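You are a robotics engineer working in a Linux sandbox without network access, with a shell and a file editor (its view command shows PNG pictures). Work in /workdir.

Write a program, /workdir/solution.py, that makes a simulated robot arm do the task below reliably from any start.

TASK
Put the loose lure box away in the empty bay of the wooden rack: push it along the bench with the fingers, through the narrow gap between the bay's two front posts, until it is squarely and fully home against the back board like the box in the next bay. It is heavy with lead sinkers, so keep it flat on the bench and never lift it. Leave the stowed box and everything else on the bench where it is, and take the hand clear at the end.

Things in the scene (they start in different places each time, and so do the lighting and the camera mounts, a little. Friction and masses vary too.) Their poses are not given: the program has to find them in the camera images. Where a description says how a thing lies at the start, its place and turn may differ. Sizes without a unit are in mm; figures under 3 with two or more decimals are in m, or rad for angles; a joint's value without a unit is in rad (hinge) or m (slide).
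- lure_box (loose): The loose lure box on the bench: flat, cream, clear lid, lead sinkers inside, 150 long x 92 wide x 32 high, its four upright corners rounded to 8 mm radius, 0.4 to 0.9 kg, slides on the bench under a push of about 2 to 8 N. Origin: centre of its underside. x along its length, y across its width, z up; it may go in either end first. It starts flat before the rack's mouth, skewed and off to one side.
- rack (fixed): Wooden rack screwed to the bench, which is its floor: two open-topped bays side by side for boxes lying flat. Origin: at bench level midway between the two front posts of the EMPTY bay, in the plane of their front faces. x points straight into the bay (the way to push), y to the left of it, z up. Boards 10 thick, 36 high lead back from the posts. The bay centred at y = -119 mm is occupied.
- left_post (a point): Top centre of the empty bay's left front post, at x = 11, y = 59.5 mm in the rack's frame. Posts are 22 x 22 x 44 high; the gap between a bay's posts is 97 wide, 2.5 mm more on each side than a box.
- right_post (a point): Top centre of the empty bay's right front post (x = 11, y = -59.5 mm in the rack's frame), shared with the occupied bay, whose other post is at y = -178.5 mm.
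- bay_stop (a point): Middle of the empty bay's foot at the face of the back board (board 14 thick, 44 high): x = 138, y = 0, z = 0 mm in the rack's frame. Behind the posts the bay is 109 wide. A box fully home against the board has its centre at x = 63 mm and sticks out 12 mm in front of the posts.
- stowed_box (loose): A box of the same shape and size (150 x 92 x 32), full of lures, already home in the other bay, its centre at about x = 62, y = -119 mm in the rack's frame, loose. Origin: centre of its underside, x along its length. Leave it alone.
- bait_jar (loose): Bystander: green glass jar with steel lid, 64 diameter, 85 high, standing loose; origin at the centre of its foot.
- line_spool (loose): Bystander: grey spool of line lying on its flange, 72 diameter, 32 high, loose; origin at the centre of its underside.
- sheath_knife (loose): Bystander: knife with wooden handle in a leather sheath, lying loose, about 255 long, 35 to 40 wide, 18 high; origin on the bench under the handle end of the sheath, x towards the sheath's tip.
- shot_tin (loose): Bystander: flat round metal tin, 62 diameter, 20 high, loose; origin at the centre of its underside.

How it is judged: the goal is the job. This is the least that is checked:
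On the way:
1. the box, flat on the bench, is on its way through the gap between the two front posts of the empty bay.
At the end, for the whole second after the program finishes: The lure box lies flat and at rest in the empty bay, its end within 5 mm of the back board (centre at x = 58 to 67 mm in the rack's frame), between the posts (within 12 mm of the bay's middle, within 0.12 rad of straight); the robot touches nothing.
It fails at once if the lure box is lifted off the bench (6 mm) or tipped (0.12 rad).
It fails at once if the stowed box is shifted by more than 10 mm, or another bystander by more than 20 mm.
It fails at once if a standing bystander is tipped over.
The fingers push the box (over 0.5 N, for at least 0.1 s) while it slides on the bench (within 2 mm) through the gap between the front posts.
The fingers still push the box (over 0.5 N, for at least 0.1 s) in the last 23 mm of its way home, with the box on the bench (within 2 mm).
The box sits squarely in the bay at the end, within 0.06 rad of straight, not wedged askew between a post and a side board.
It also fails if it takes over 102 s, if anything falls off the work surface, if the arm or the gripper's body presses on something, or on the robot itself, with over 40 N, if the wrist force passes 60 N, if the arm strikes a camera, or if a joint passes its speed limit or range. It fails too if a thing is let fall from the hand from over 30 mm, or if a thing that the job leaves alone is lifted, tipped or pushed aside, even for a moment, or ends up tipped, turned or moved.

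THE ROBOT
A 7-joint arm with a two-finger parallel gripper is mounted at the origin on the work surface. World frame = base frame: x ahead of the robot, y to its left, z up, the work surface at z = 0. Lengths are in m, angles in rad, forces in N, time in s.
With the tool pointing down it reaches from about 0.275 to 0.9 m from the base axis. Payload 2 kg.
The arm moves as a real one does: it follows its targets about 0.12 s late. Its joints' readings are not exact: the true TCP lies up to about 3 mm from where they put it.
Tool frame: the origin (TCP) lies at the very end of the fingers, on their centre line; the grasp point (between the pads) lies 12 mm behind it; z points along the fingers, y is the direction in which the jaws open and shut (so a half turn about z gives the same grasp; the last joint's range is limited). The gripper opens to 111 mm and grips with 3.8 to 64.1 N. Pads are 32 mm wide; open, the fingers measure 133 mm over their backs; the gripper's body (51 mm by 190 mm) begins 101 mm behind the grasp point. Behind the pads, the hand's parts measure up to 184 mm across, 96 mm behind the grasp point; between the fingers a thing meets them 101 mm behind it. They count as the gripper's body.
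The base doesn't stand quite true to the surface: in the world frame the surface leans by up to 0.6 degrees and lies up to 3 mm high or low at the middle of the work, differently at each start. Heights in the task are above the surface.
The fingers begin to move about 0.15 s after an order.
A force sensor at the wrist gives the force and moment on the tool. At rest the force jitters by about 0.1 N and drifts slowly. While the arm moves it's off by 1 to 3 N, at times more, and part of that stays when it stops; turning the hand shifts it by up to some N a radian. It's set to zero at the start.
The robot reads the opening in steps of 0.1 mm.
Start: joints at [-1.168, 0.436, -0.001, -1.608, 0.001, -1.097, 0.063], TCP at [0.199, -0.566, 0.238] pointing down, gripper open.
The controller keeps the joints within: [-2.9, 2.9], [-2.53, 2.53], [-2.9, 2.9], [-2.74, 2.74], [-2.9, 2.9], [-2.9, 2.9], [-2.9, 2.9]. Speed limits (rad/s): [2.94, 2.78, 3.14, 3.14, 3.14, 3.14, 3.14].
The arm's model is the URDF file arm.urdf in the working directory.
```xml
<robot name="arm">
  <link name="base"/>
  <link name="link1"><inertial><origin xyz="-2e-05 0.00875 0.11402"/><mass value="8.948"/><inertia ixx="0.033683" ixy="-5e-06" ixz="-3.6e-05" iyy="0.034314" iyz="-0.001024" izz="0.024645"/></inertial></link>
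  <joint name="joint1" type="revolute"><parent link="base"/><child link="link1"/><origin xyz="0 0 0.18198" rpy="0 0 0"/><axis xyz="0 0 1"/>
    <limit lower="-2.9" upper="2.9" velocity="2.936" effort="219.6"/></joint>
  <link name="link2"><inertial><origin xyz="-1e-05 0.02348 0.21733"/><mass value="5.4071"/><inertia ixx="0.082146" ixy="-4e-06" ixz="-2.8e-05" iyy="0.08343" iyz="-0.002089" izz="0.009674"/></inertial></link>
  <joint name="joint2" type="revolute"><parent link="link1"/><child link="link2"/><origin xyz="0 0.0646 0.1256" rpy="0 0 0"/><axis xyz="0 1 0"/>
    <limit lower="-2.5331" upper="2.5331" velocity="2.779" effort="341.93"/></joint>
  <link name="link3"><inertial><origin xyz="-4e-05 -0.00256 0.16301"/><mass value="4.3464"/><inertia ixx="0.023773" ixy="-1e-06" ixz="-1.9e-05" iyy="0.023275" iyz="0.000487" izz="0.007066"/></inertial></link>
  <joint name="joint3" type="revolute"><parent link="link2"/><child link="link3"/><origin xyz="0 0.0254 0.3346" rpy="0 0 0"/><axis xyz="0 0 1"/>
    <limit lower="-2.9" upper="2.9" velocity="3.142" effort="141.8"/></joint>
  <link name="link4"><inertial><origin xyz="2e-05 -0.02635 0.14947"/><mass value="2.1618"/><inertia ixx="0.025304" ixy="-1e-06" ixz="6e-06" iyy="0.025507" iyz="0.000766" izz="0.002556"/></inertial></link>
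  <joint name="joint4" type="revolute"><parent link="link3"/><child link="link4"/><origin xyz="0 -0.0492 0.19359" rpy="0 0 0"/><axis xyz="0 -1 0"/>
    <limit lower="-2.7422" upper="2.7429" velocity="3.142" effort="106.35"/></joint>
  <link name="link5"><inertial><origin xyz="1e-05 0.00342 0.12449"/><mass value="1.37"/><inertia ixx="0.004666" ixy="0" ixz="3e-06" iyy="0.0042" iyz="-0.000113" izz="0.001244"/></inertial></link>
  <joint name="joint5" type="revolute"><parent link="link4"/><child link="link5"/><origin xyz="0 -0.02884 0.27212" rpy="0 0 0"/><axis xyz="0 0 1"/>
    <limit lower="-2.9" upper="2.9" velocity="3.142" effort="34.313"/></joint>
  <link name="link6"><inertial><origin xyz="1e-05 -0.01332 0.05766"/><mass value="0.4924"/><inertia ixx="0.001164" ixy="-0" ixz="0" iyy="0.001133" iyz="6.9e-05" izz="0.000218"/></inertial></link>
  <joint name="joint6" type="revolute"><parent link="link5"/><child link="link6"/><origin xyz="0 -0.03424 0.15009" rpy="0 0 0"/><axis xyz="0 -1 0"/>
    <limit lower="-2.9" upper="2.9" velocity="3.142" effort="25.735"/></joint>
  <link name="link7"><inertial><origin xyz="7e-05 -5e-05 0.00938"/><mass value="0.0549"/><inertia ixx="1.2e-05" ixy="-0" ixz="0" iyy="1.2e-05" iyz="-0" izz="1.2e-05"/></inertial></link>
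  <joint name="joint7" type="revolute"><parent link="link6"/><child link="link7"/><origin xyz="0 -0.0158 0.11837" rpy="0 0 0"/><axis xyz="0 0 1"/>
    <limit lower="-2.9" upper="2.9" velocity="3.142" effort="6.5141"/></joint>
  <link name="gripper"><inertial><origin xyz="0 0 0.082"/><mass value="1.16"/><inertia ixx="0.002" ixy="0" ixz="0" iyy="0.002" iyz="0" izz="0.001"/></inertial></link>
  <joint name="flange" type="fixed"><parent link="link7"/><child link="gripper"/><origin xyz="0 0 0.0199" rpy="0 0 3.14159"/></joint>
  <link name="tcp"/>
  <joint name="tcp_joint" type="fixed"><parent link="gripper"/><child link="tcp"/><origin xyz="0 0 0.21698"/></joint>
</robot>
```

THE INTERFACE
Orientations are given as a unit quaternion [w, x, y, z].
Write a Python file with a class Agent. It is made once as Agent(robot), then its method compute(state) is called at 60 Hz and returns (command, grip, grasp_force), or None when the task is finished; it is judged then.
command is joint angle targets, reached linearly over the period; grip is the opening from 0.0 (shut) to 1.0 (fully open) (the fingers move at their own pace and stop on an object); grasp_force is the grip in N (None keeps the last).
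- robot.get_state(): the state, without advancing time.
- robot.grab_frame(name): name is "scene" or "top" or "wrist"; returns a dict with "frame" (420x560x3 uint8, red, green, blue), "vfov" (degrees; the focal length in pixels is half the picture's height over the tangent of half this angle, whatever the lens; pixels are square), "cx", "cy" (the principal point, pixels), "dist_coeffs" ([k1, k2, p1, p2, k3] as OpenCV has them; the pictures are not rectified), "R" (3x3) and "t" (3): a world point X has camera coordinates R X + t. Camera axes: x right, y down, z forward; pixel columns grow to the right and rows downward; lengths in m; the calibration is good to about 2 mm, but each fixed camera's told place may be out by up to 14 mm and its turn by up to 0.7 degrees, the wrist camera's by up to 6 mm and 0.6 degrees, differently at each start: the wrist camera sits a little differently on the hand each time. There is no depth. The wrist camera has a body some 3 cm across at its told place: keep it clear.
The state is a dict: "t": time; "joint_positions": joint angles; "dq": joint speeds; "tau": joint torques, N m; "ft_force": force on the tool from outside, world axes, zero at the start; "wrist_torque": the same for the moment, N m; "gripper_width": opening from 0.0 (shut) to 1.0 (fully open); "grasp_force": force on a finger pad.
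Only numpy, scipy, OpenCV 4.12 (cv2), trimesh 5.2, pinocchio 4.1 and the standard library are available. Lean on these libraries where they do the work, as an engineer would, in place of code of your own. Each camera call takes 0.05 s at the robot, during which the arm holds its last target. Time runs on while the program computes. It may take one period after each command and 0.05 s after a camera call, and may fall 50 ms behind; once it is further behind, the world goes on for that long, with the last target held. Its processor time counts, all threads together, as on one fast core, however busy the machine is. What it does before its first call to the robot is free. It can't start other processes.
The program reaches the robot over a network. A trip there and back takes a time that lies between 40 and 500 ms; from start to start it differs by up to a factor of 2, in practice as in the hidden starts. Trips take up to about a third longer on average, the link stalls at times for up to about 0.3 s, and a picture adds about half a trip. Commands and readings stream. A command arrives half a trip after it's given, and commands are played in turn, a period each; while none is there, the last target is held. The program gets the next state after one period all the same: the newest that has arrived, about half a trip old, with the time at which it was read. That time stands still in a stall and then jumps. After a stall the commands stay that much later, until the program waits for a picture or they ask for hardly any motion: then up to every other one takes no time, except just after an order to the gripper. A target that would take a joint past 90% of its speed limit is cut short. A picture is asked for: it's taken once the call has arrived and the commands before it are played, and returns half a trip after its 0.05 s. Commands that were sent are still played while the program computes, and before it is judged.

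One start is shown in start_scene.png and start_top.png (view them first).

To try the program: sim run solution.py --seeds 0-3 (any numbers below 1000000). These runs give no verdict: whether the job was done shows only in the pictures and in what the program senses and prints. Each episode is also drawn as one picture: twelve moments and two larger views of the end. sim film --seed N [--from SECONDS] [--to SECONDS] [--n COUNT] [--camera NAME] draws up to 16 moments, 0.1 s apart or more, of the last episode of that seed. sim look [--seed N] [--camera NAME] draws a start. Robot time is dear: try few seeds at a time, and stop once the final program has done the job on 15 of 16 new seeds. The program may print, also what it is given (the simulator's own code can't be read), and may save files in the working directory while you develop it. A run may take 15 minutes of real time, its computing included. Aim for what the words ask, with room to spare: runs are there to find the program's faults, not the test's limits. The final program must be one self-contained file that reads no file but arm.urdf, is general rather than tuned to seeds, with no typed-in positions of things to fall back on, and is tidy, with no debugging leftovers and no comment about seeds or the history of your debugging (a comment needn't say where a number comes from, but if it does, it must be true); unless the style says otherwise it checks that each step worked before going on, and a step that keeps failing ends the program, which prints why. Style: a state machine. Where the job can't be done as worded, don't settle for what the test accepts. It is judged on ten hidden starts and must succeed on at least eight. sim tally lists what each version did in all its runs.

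View /workdir/start_scene.png

View /workdir/start_top.png

```bash
cd /workdir; ls -la; sim --help; sim run --help; sim look --help; sim film --help; nproc; cat arm.urdf | head -50
```

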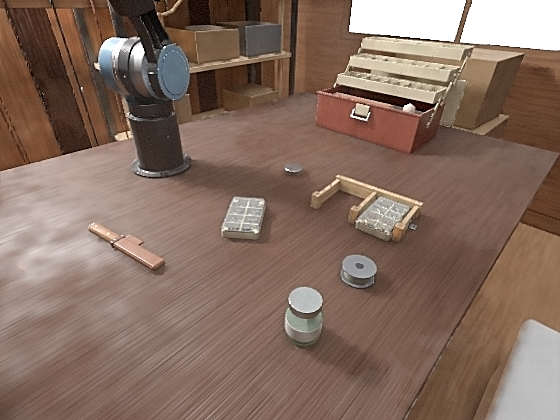

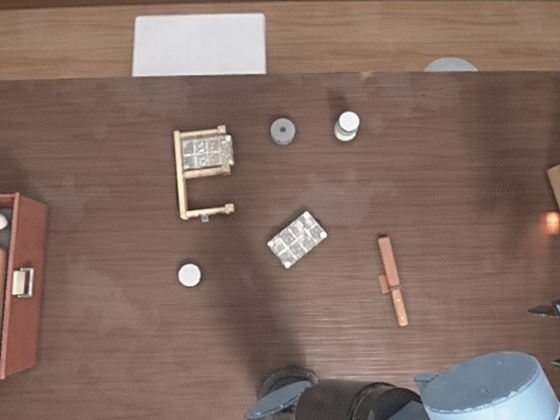

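```text
total 672
drwxr-xr-x  3 agent agent   4096 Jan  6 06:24 .
drwxr-xr-x 23 root  root    4096 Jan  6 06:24 ..
-rw-r--r--  1 agent agent   3482 Jan  1  1970 arm.urdf
drwxr-xr-x  2 agent agent   4096 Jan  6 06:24 pics
-rw-r--r--  1 agent agent 359693 Jan  1  1970 start_scene.png
-rw-r--r--  1 agent agent 311111 Jan  1  1970 start_top.png
usage: sim [-h] {run,look,film,tally} ...

positional arguments:
  {run,look,film,tally}

options:
  -h, --help            show this help message and exit
usage: sim run [-h] [--seeds SEEDS] [--film] program

positional arguments:
  program

options:
  -h, --help     show this help message and exit
  --seeds SEEDS
  --film
usage: sim look [-h] [--seed SEED] [--camera CAMERA]

options:
  -h, --help       show this help message and exit
  --seed SEED
  --camera CAMERA
usage: sim film [-h] [--seed SEED] [--from START] [--to STOP] [--n N]
                [--camera CAMERA]

options:
  -h, --help       show this help message and exit
  --seed SEED
  --from START
  --to STOP
  --n N
  --camera CAMERA
4
<robot name="arm">
  <link name="base"/>
  <link name="link1"><inertial><origin xyz="-2e-05 0.00875 0.11402"/><mass value="8.948"/><inertia ixx="0.033683" ixy="-5e-06" ixz="-3.6e-05" iyy="0.034314" iyz="-0.001024" izz="0.024645"/></inertial></link>
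  <joint name="joint1" type="revolute"><parent link="base"/><child link="link1"/><origin xyz="0 0 0.18198" rpy="0 0 0"/><axis xyz="0 0 1"/>
    <limit lower="-2.9" upper="2.9" velocity="2.936" effort="219.6"/></joint>
  <link name="link2"><inertial><origin xyz="-1e-05 0.02348 0.21733"/><mass value="5.4071"/><inertia ixx="0.082146" ixy="-4e-06" ixz="-2.8e-05" iyy="0.08343" iyz="-0.002089" izz="0.009674"/></inertial></link>
  <joint name="joint2" type="revolute"><parent link="link1"/><child link="link2"/><origin xyz="0 0.0646 0.1256" rpy="0 0 0"/><axis xyz="0 1 0"/>
    <limit lower="-2.5331" upper="2.5331" velocity="2.779" effort="341.93"/></joint>
  <link name="link3"><inertial><origin xyz="-4e-05 -0.00256 0.16301"/><mass value="4.3464"/><inertia ixx="0.023773" ixy="-1e-06" ixz="-1.9e-05" iyy="0.023275" iyz="0.000487" izz="0.007066"/></inertial></link>
  <joint name="joint3" type="revolute"><parent link="link2"/><child link="link3"/><origin xyz="0 0.0254 0.3346" rpy="0 0 0"/><axis xyz="0 0 1"/>
    <limit lower="-2.9" upper="2.9" velocity="3.142" effort="141.8"/></joint>
  <link name="link4"><inertial><origin xyz="2e-05 -0.02635 0.14947"/><mass value="2.1618"/><inertia ixx="0.025304" ixy="-1e-06" ixz="6e-06" iyy="0.025507" iyz="0.000766" izz="0.002556"/></inertial></link>
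  <joint name="joint4" type="revolute"><parent link="link3"/><child link="link4"/><origin xyz="0 -0.0492 0.19359" rpy="0 0 0"/><axis xyz="0 -1 0"/>
    <limit lower="-2.7422" upper="2.7429" velocity="3.142" effort="106.35"/></joint>
  <link name="link5"><inertial><origin xyz="1e-05 0.00342 0.12449"/><mass value="1.37"/><inertia ixx="0.004666" ixy="0" ixz="3e-06" iyy="0.0042" iyz="-0.000113" izz="0.001244"/></inertial></link>
  <joint name="joint5" type="revolute"><parent link="link4"/><child link="link5"/><origin xyz="0 -0.02884 0.27212" rpy="0 0 0"/><axis xyz="0 0 1"/>
    <limit lower="-2.9" upper="2.9" velocity="3.142" effort="34.313"/></joint>
  <link name="link6"><inertial><origin xyz="1e-05 -0.01332 0.05766"/><mass value="0.4924"/><inertia ixx="0.001164" ixy="-0" ixz="0" iyy="0.001133" iyz="6.9e-05" izz="0.000218"/></inertial></link>
  <joint name="joint6" type="revolute"><parent link="link5"/><child link="link6"/><origin xyz="0 -0.03424 0.15009" rpy="0 0 0"/><axis xyz="0 -1 0"/>
    <limit lower="-2.9" upper="2.9" velocity="3.142" effort="25.735"/></joint>
  <link name="link7"><inertial><origin xyz="7e-05 -5e-05 0.00938"/><mass value="0.0549"/><inertia ixx="1.2e-05" ixy="-0" ixz="0" iyy="1.2e-05" iyz="-0" izz="1.2e-05"/></inertial></link>
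  <joint name="joint7" type="revolute"><parent link="link6"/><child link="link7"/><origin xyz="0 -0.0158 0.11837" rpy="0 0 0"/><axis xyz="0 0 1"/>
    <limit lower="-2.9" upper="2.9" velocity="3.142" effort="6.5141"/></joint>
  <link name="gripper"><inertial><origin xyz="0 0 0.082"/><mass value="1.16"/><inertia ixx="0.002" ixy="0" ixz="0" iyy="0.002" iyz="0" izz="0.001"/></inertial></link>
  <joint name="flange" type="fixed"><parent link="link7"/><child link="gripper"/><origin xyz="0 0 0.0199" rpy="0 0 3.14159"/></joint>
  <link name="tcp"/>
  <joint name="tcp_joint" type="fixed"><parent link="gripper"/><child link="tcp"/><origin xyz="0 0 0.21698"/></joint>
</robot>
```

```bash
cd /workdir; for s in 0 1 2 3 4 5 6 7 8 9 10 11; do sim look --seed $s --camera top; done; sim look --seed 0 --camera wrist;  sim look --seed 0; ls -la pics; sim tally
```

```text
picture: /workdir/pics/look_1.png
picture: /workdir/pics/look_2.png
picture: /workdir/pics/look_3.png
picture: /workdir/pics/look_4.png
picture: /workdir/pics/look_5.png
picture: /workdir/pics/look_6.png
picture: /workdir/pics/look_7.png
picture: /workdir/pics/look_8.png
picture: /workdir/pics/look_9.png
picture: /workdir/pics/look_10.png
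picture: /workdir/pics/look_11.png
picture: /workdir/pics/look_12.png
picture: /workdir/pics/look_13.png
picture: /workdir/pics/look_14.png
total 4368
drwxr-xr-x 2 agent agent   4096 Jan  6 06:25 .
drwxr-xr-x 3 agent agent   4096 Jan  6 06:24 ..
-rw-r--r-- 1 agent agent 310812 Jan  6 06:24 look_1.png
-rw-r--r-- 1 agent agent 311106 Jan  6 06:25 look_10.png
-rw-r--r-- 1 agent agent 308820 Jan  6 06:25 look_11.png
-rw-r--r-- 1 agent agent 309085 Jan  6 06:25 look_12.png
-rw-r--r-- 1 agent agent 339605 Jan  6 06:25 look_13.png
-rw-r--r-- 1 agent agent 369355 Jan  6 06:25 look_14.png
-rw-r--r-- 1 agent agent 320185 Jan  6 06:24 look_2.png
-rw-r--r-- 1 agent agent 309009 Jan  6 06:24 look_3.png
-rw-r--r-- 1 agent agent 307615 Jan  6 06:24 look_4.png
-rw-r--r-- 1 agent agent 301353 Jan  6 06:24 look_5.png
-rw-r--r-- 1 agent agent 314322 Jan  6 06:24 look_6.png
-rw-r--r-- 1 agent agent 306574 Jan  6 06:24 look_7.png
-rw-r--r-- 1 agent agent 313685 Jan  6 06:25 look_8.png
-rw-r--r-- 1 agent agent 316113 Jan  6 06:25 look_9.png
no runs yet
```

```bash
cd /workdir; python3 -c "
import cv2,numpy as np
im=[cv2.imread(f'pics/look_{i}.png') for i in range(1,13)]
print(im[0].shape)
cv2.imwrite('m.png',np.vstack([np.hstack(im[i:i+3]) for i in range(0,12,3)]))"
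```

View /workdir/m.png

View /workdir/pics/look_13.png

```text
(420, 560, 3)
```

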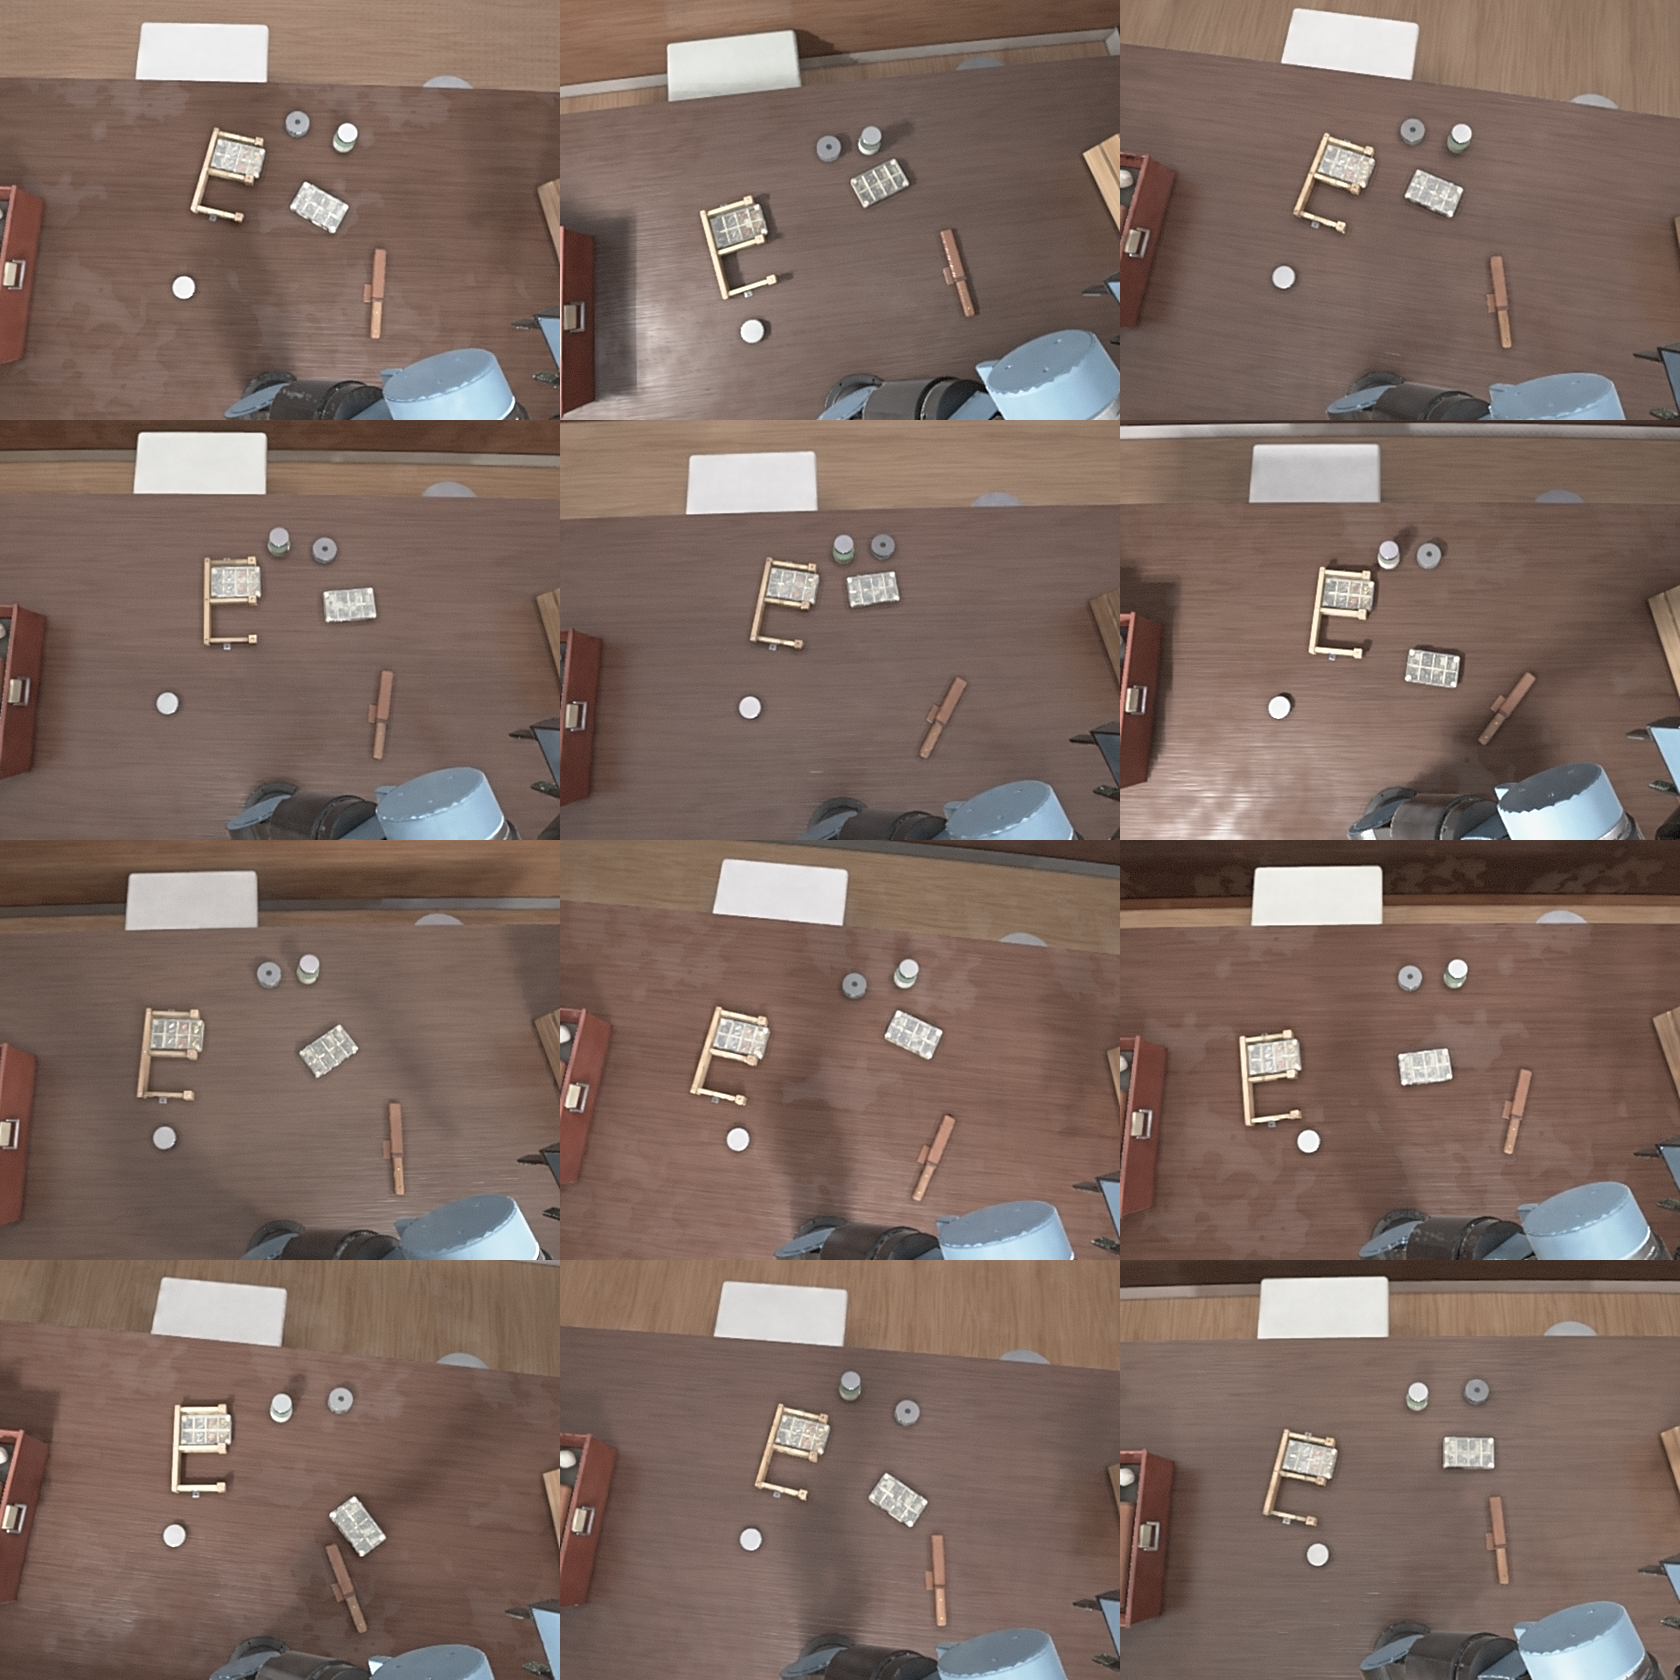

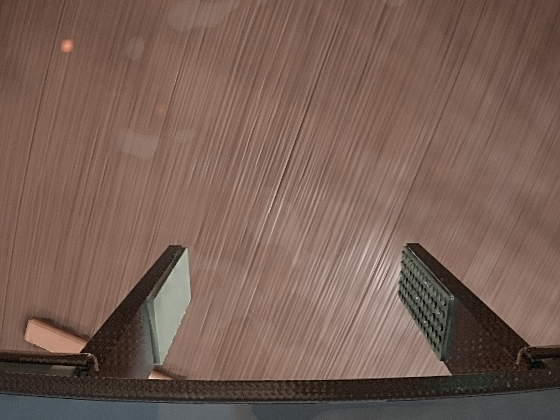

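```bash
cd /workdir; mkdir -p data; cat > probe.py <<'E'
import numpy as np, pickle, time, glob
class Agent:
    def __init__(s, robot):
        s.r=robot
    def compute(s, st):
        d={n:s.r.grab_frame(n) for n in ('top','scene','wrist')}
        d['st']=st
        print(st['t'], s.r.get_state()['t'])
        import os
        pickle.dump(d,open(f'data/start_{time.time():.3f}_{os.getpid()}.pkl','wb'))
        for n in ('top','scene','wrist'):
            f=d[n]; print(n,{k:np.round(v,4).tolist() for k,v in f.items() if k!='frame'}, -np.array(f['R']).T@f['t'])
        print(st)
        return None
E
sim run probe.py --seeds 0-1; ls data; sim tally
```

```text
seed 0: ran (1.96 s)
  peaks (forces smoothed over 0.04 s; joint_speed as a share of its limit): {'wrist_N': 0.02, 'joint_speed': 0.0}
  printed:
    0.0 0.6083
    top {'vfov': 54.9374, 'cx': 271.5458, 'cy': 207.7621, 'dist_coeffs': [-0.0353, 0.0, 0.0, 0.0, 0.0], 'R': [[0.0169, -0.9999, -0.0027], [-0.9791, -0.016, -0.2028], [0.2027, 0.0061, -0.9792]], 't': [0.0162, 0.5565, 1.1047]} [0.32058511 0.01841206 1.19468552]
    scene {'vfov': 65.6884, 'cx': 278.1376, 'cy': 212.224, 'dist_coeffs': [0.0245, 0.0, 0.0, 0.0, 0.0], 'R': [[0.7349, 0.6782, 0.0092], [0.3733, -0.3932, -0.8403], [-0.5662, 0.6209, -0.5421]], 't': [-0.4136, -0.1419, 1.1697]} [ 1.01927586 -0.50158609  0.5186539 ]
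    wrist {'vfov': 55.3873, 'cx': 279.4329, 'cy': 211.9898, 'dist_coeffs': [-0.1103, 0.0, 0.0, 0.0, 0.0], 'R': [[-0.9431, -0.3325, -0.0007], [-0.3217, 0.9119, 0.2549], [-0.0841, 0.2406, -0.967]], 't': [0.0049, 0.547, 0.5946]} [ 0.23065732 -0.64026023  0.43547611]
    {'t': 0.0, 'joint_positions': array([-1.16759846e+00,  4.36297516e-01, -1.13061328e-03, -1.60822965e+00,
            7.24689386e-04, -1.09713187e+00,  6.30024241e-02]), 'dq': array([-6.07315187e-04, -1.33058729e-04, -2.98822325e-04,  7.64643699e-05,
            3.54825807e-04,  8.68434625e-04,  2.65918085e-04]), 'tau': array([-1.28467977e-01, -4.45787945e+01, -2.03763010e+00,  1.53395996e+01,
           -7.20094534e-01,  2.97038008e-02,  6.37401298e-03]), 'ft_force': array([0., 0., 0.]), 'wrist_torque': array([-0.00356346, -0.00230498, -0.00536002]), 'grasp_force': 0.0, 'gripper_width': 1.0005396654074474}
seed 1: ran (1.89 s)
  peaks (forces smoothed over 0.04 s; joint_speed as a share of its limit): {'wrist_N': 0.02, 'joint_speed': 0.0}
  printed:
    0.0 0.5417
    top {'vfov': 54.9374, 'cx': 271.5458, 'cy': 207.7621, 'dist_coeffs': [-0.0353, 0.0, 0.0, 0.0, 0.0], 'R': [[-0.1186, -0.9929, -0.0049], [-0.9723, 0.1171, -0.2024], [0.2016, -0.0192, -0.9793]], 't': [0.0927, 0.5416, 1.0817]} [0.31951427 0.04939676 1.16939295]
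    scene {'vfov': 65.6884, 'cx': 278.1376, 'cy': 212.224, 'dist_coeffs': [0.0245, 0.0, 0.0, 0.0, 0.0], 'R': [[0.7545, 0.656, -0.0193], [0.3679, -0.4472, -0.8153], [-0.5434, 0.608, -0.5788]], 't': [-0.4412, -0.1703, 1.1326]} [ 1.01101867 -0.47532666  0.50816615]
    wrist {'vfov': 55.3873, 'cx': 279.4329, 'cy': 211.9898, 'dist_coeffs': [-0.1103, 0.0, 0.0, 0.0, 0.0], 'R': [[-0.9431, -0.3325, -0.0007], [-0.3216, 0.9117, 0.2557], [-0.0844, 0.2413, -0.9668]], 't': [0.0049, 0.5464, 0.5946]} [ 0.23053651 -0.6400041   0.43510062]
    {'t': 0.0, 'joint_positions': array([-1.16760731e+00,  4.36300023e-01, -1.13682113e-03, -1.60900864e+00,
            7.15632117e-04, -1.09712517e+00,  6.29991782e-02]), 'dq': array([-5.89107894e-04,  5.14088662e-06,  8.76364089e-04,  5.75053412e-04,
            2.42535165e-04,  3.25226289e-04,  5.81774937e-04]), 'tau': array([ 2.83544160e-01, -4.46781109e+01, -1.88222344e+00,  1.39743262e+01,
           -6.85273589e-01,  1.93275867e-02,  6.25765180e-03]), 'ft_force': array([0., 0., 0.]), 'wrist_torque': array([ 0.00528932, -0.01210171,  0.00358041]), 'grasp_force': 0.0, 'gripper_width': 1.0005396654074474}
2 run
start_1799216786.783_1693.pkl
start_1799216786.954_1692.pkl
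version 1, probe.py: 2 runs, on seeds 0-1; peak wrist force 0 N, highest fall 0 mm, largest shift of a thing to be left alone 0 mm
The program as it stands hasn't run.
```

```bash
cd /workdir; cat > t.py <<'E'
import pickle,glob,numpy as np,pinocchio as pin,cv2
np.set_printoptions(precision=4,suppress=True)
m=pin.buildModelFromUrdf('arm.urdf');d=m.createData()
for f in sorted(glob.glob('data/start*')):
    D=pickle.load(open(f,'rb'))
    pin.framesForwardKinematics(m,d,D['st']['joint_positions'])
    T=d.oMf[m.getFrameId('tcp')].homogeneous
    print(T)
    w=D['wrist'];C=np.eye(4);C[:3,:3]=w['R'];C[:3,3]=w['t']
    print(np.linalg.inv(C@T))
im=cv2.imread('pics/look_5.png')[80:280,150:400]
im2=cv2.imread('pics/look_2.png')[110:310,120:370]
cv2.imwrite('m.png',cv2.resize(np.hstack([im,im2]),None,fx=3.5,fy=3.5,interpolation=cv2.INTER_CUBIC))
E
python3 t.py
```

View /workdir/m.png

```text
[[ 0.3324 -0.9431 -0.0002  0.1993]
 [-0.9431 -0.3324  0.0008 -0.5655]
 [-0.0008 -0.0001 -1.      0.2382]
 [ 0.      0.      0.      1.    ]]
[[ 0.0001 -0.967  -0.2549  0.0805]
 [ 1.      0.0003 -0.0005 -0.0047]
 [ 0.0006 -0.2549  0.967  -0.197 ]
 [ 0.      0.      0.      1.    ]]
[[ 0.3324 -0.9431  0.0001  0.1995]
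 [-0.9431 -0.3324  0.0001 -0.5658]
 [-0.0001 -0.0002 -1.      0.2385]
 [ 0.      0.      0.      1.    ]]
[[ 0.0001 -0.967  -0.2548  0.0805]
 [ 1.      0.0003 -0.0005 -0.0047]
 [ 0.0006 -0.2548  0.967  -0.197 ]
 [ 0.      0.      0.      1.    ]]
```

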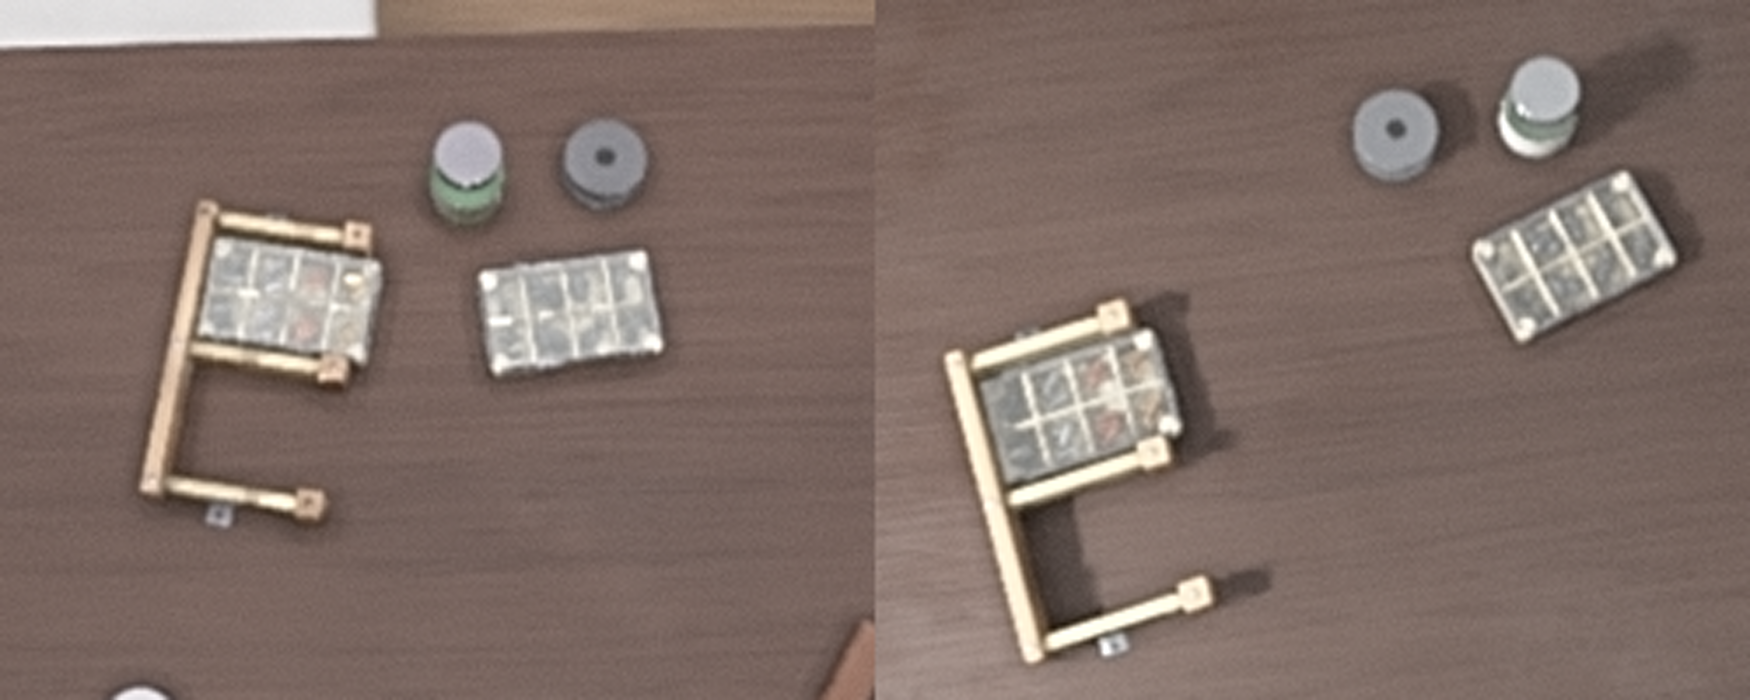

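```bash
cd /workdir; cat > base.py <<'E'
import cv2
import numpy as np
import pinocchio as pin

DT = 1 / 60
BOX_L, BOX_W, BOX_H = 0.150, 0.092, 0.032

def wrap(a, period=2 * np.pi):
    return (a + period / 2) % period - period / 2

def rot(a):
    return np.array([[np.cos(a), -np.sin(a)], [np.sin(a), np.cos(a)]])

def compose(a, b):
    return np.r_[a[:2] + rot(a[2]) @ np.asarray(b)[:2], a[2] + b[2]]

class Camera:
    def __init__(self, shot):
        self.image = shot["frame"]
        f = self.image.shape[0] / 2 / np.tan(np.radians(shot["vfov"]) / 2)
        self.K = np.array([[f, 0, shot["cx"]], [0, f, shot["cy"]], [0, 0, 1]])
        self.dist = np.asarray(shot["dist_coeffs"], float)
        self.R, self.t = np.asarray(shot["R"], float), np.asarray(shot["t"], float)
    def project(self, points):
        local = points @ self.R.T + self.t
        return cv2.projectPoints(local, np.zeros(3), np.zeros(3), self.K, self.dist)[0][:, 0]

CELL=0.003
X0,Y0,NX,NY=0.15,-0.6,270,400
def ortho(cam,z):
    g=np.stack(np.meshgrid(X0+CELL*np.arange(NX),Y0+CELL*np.arange(NY),[z],indexing='ij'),-1).reshape(-1,3)
    uv=cam.project(g).reshape(NX,NY,2).astype(np.float32)
    return cv2.remap(cam.image,uv,None,cv2.INTER_LINEAR,borderMode=cv2.BORDER_REPLICATE)
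RACK=[(0,.022,y-.011,y+.011) for y in (.0595,-.0595,-.1785)]+[(.022,.138,y-.005,y+.005) for y in (.0595,-.0595,-.1785)]+[(.138,.152,-.1895,.0705)]
STOWED=(-.013,.137,-.165,-.073)
BOX=(-.075,.075,-.046,.046)
def inside(p,rects,m=0):
    return np.any([(p[...,0]>a-m)&(p[...,0]<b+m)&(p[...,1]>c-m)&(p[...,1]<d+m) for a,b,c,d in rects],0)
def match(fg,groups,yaws,half):
    n=int(half/CELL)
    g=np.stack(np.meshgrid(*[CELL*np.arange(-n,n+1)]*2,indexing='ij'),-1)
    best=(-9,None)
    for yaw in yaws:
        p=g@rot(yaw)
        k=0
        for r in groups:
            a=inside(p,r); k=k+a/a.sum()/len(groups)
        al=sum(groups,[])
        ring=inside(p,al,.02)&~inside(p,al,.004)
        k=k-ring/ring.sum()
        s=cv2.filter2D(fg,-1,k.astype(np.float32),borderType=cv2.BORDER_CONSTANT)
        i,j=np.unravel_index(s.argmax(),s.shape)
        if s[i,j]>best[0]: best=(s[i,j],np.array([X0+CELL*i,Y0+CELL*j,yaw]))
    return best
def coarse(cam):
    o=ortho(cam,.036)
    g=o[...,1]
    fg=np.clip((np.log((g+5.)/(cv2.medianBlur(g,71)+5.))-.08)/.25,0,1).astype(np.float32)
    s1,rack=match(fg,[RACK,[STOWED]],np.arange(-np.pi,np.pi,.07),.27)
    W=np.stack(np.meshgrid(X0+CELL*np.arange(NX),Y0+CELL*np.arange(NY),indexing='ij'),-1)
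    f2=fg*~inside((W-rack[:2])@rot(rack[2]),RACK+[STOWED],.012)
    s2,box=match(f2,[[BOX]],rack[2]+np.arange(-np.pi/2,np.pi/2,.05),.12)
    return rack,box,s1,s2,o,fg

class Arm:
    def __init__(s):
        s.m=pin.buildModelFromUrdf('arm.urdf');s.d=s.m.createData();s.f=s.m.getFrameId('tcp')
    def fk(s,q):
        pin.framesForwardKinematics(s.m,s.d,q);return s.d.oMf[s.f].copy()
    def pose(s,q):
        T=s.fk(q);return np.r_[T.translation,np.arctan2(T.rotation[1,0],T.rotation[0,0])]
    def ik(s,p,q):
        c,n=np.cos(p[3]),np.sin(p[3]);R=np.array([[c,n,0],[n,-c,0],[0,0,-1]]);q=q.copy();free=[0,1,3,4,5,6]
        for _ in range(10):
            T=s.fk(q);e=np.r_[p[:3]-T.translation,pin.log3(R@T.rotation.T)]
            if abs(e).max()<1e-6:break
            J=pin.computeFrameJacobian(s.m,s.d,q,s.f,pin.LOCAL_WORLD_ALIGNED)[:,free]
            q[free]+=np.linalg.solve(J,e)
        return q
E
cat base.py > probe.py; cat >> probe.py <<'E'
import pickle,time,os
class Agent:
    def __init__(s,r): s.r=r;s.arm=Arm();s.g=s.run();s.grip=1.
    def compute(s,st):
        s.st=st
        try: next(s.g)
        except StopIteration: return None
        return s.q,s.grip,40.
    def move(s,p,T):
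        p0=s.p;n=int(T*60)
        for i in range(1,n+1):
            u=i/n;u=u**3*(10-15*u+6*u*u);s.p=p0+(np.array(p)-p0)*u;s.q=s.arm.ik(s.p,s.q);yield
        for i in range(40): yield
        print(round(s.st['t'],2),np.round(s.arm.pose(s.st['joint_positions'])-s.p,4),s.st['ft_force'].round(1))
    def run(s):
        s.q=s.st['joint_positions'].copy();s.p=s.arm.pose(s.q)
        D={'top':s.r.grab_frame('top'),'w':[]}
        rack,box,s1,s2,_,_=coarse(Camera(D['top']));print(rack,box,s1,s2)
        D['rack']=rack;D['box']=box
        rc=compose(rack,[.04,-.03,0])
        for c,yaw,z,T in [(box,rack[2]-np.pi,.13,2.5),(rc,rack[2]-np.pi,.15,1.5),(rc,rack[2],.15,2.6),(box,rack[2],.13,1.5)]:
            yield from s.move([c[0],c[1],z,yaw],T)
            D['w'].append(s.r.grab_frame('wrist'))
        pickle.dump(D,open(f'data/v_{rack[0]:.3f}_{box[1]:.3f}.pkl','wb'))
E
cat > t.py <<'E'
from base import *
import pickle,glob,time
D=pickle.load(open(sorted(glob.glob('data/start*'))[0],'rb'))
cam=Camera(D['top']);out=[]
for i in range(1,13):
    cam.image=cv2.imread(f'pics/look_{i}.png')[...,::-1].copy()
    t=time.process_time();rack,box,s1,s2,o,fg=coarse(cam)
    print(i-1,rack.round(2),box.round(2),(rot(-rack[2])@(box-rack)[:2]).round(3),round(box[2]-rack[2],2),s1,s2,time.process_time()-t)
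    out.append((fg*255).astype(np.uint8))
cv2.imwrite('m.png',np.vstack([np.hstack(out[i:i+3]) for i in range(0,12,3)]))
E
python3 t.py
```

View /workdir/m.png

```text
0 [0.58 0.09 1.2 ] [ 0.54 -0.11  0.93] [-0.204 -0.031] -0.27 0.9050847 0.9737553 2.1206853409999997
1 [0.43 0.22 1.76] [ 0.61 -0.12  1.94] [-0.364 -0.114] 0.18 0.8185425 0.9338082 2.0376603150000006
2 [0.57 0.14 1.13] [ 0.58 -0.1   1.01] [-0.212 -0.12 ] -0.12 0.9388723 0.97144824 2.0035995150000003
3 [0.58 0.07 1.48] [ 0.59 -0.2   1.51] [-0.268 -0.034] 0.03 0.9324726 0.9610296 2.1141896740000004
4 [0.57 0.1  1.27] [ 0.66 -0.1   1.6 ] [-0.171 -0.148] 0.33 0.8708865 0.92952317 2.314777675
5 [0.54 0.11 1.34] [ 0.42 -0.07  1.32] [-0.206  0.075] -0.02 0.8754413 0.9480666 2.2651525889999995
6 [0.5  0.26 1.41] [ 0.52 -0.13  2.04] [-0.381 -0.087] 0.63 0.8808633 0.9590639 2.2577562049999997
7 [0.49 0.27 1.2 ] [ 0.56 -0.21  0.98] [-0.419 -0.247] -0.22 0.8796473 0.9739829 2.268940269
8 [0.46 0.3  1.62] [ 0.49 -0.06  1.6 ] [-0.364 -0.016] -0.02 0.9073637 0.96521217 2.243986177
9 [0.57 0.16 1.48] [ 0.36 -0.19  0.51] [-0.369  0.177] -0.97 0.89883554 0.9658785 2.265497880999998
10 [0.53 0.09 1.2 ] [ 0.44 -0.15  0.83] [-0.252  0.001] -0.37 0.90958405 0.95777905 2.245679125999999
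11 [0.48 0.24 1.27] [ 0.57 -0.2   1.4 ] [-0.39  -0.219] 0.13 0.88255227 0.9345022 2.260003418
```

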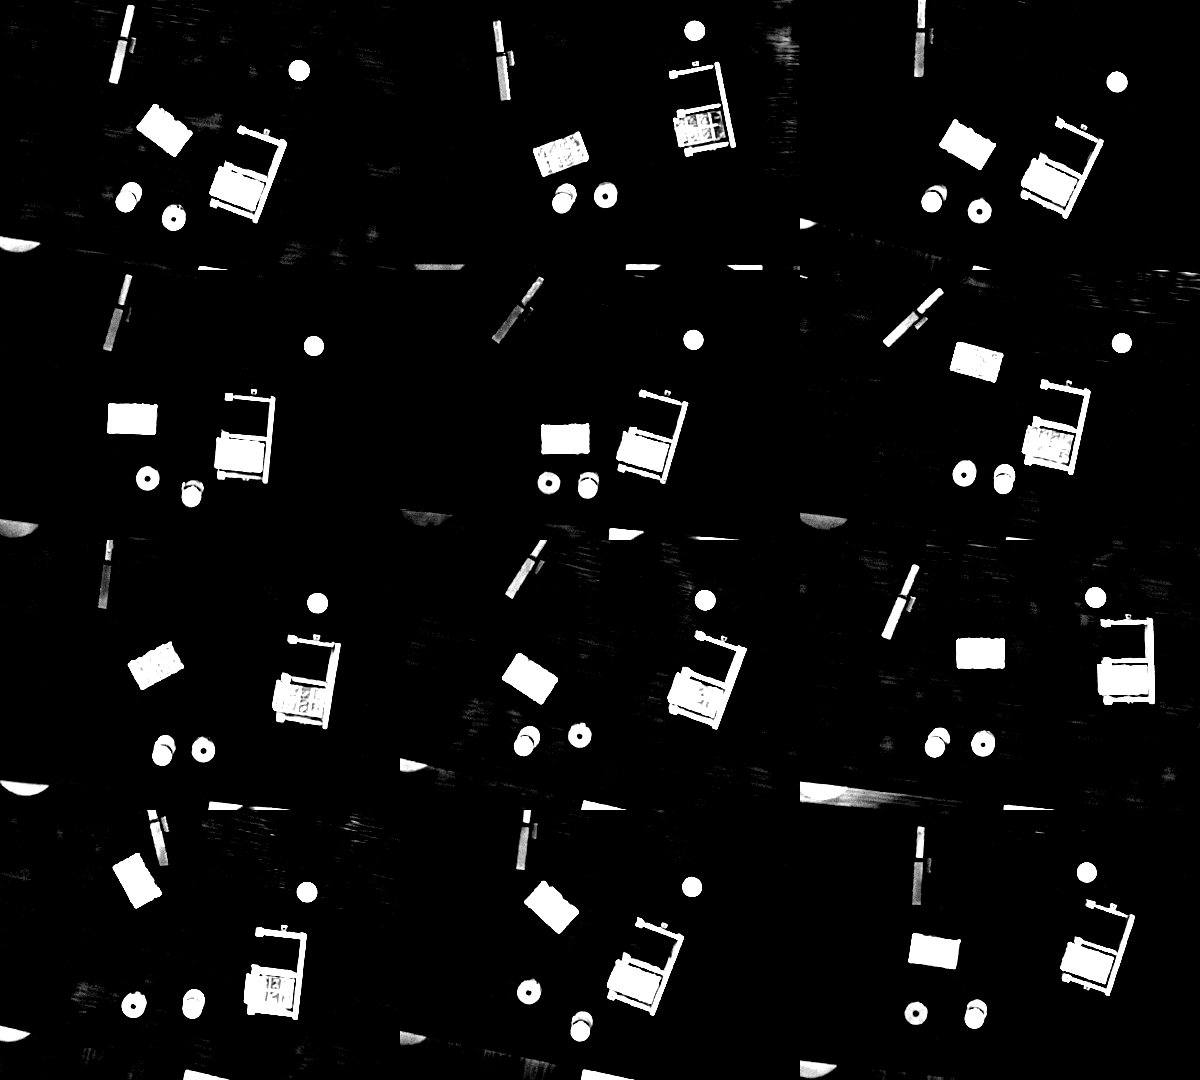

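```bash
cd /workdir; sim run probe.py --seeds 1,4,5 ; python3 -c "
import pickle,glob,cv2,numpy as np
r=[np.hstack([w['frame'][...,::-1] for w in pickle.load(open(f,'rb'))['w']]) for f in sorted(glob.glob('data/v_*'))]
cv2.imwrite('m.png',np.vstack(r))"
```

View /workdir/m.png

```text
seed 1: ran (14.12 s, 1.02 s of it while the program computed)
  peaks (forces smoothed over 0.04 s; joint_speed as a share of its limit): {'wrist_N': 1.38, 'joint_speed': 0.71}
  printed:
    [0.432      0.219      1.75840735] [ 0.612      -0.117       1.93761102] 0.81880265 0.93451685
    4.34 [-0.0001 -0.0002  0.0001 -0.0003] [-0.1  0.  -0.1]
    6.72 [ 0.0005 -0.0009  0.     -0.0022] [-0.1 -0.1 -0. ]
    10.19 [-0.  0. -0. -0.] [-0.4  0.8 -0. ]
    12.57 [0.0002 0.0011 0.0002 0.002 ] [-0.3  0.7  0.2]
seed 4: ran (14.14 s, 1.1 s of it while the program computed)
  peaks (forces smoothed over 0.04 s; joint_speed as a share of its limit): {'wrist_N': 0.89, 'joint_speed': 0.71}
  printed:
    [0.582      0.093      1.40840735] [ 0.684      -0.108       1.68761102] 0.9056671 0.95831305
    4.42 [-0.0001 -0.0005  0.0001 -0.0006] [-0.   0.1  0. ]
    6.78 [ 0.0001 -0.0004 -0.     -0.001 ] [-0.1  0.1  0. ]
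    10.24 [-0.      0.0001 -0.     -0.0001] [ 0.6  0.3 -0.1]
    12.61 [0.0001 0.0006 0.0003 0.001 ] [ 0.6  0.4 -0.1]
seed 5: ran (14.32 s, 1.11 s of it while the program computed)
  peaks (forces smoothed over 0.04 s; joint_speed as a share of its limit): {'wrist_N': 1.13, 'joint_speed': 0.71}
  printed:
    [0.534      0.099      1.47840735] [ 0.429      -0.099       1.40761102] 0.89595944 0.97976387
    4.45 [-0.0001 -0.0004  0.     -0.0011] [0.2 0.  0.1]
    6.84 [ 0.     -0.0003  0.0001 -0.0003] [ 0.2 -0.4 -0. ]
    10.32 [0.     0.     0.0001 0.0001] [ 0.3 -0.4 -0.1]
    12.72 [0.0002 0.0005 0.0001 0.0011] [ 0.2 -0.5  0.2]
seed 1 drawn, picture: /workdir/pics/film_5_1.png
seed 4 drawn, picture: /workdir/pics/film_5_4.png
seed 5 drawn, picture: /workdir/pics/film_5_5.png
3 run
```

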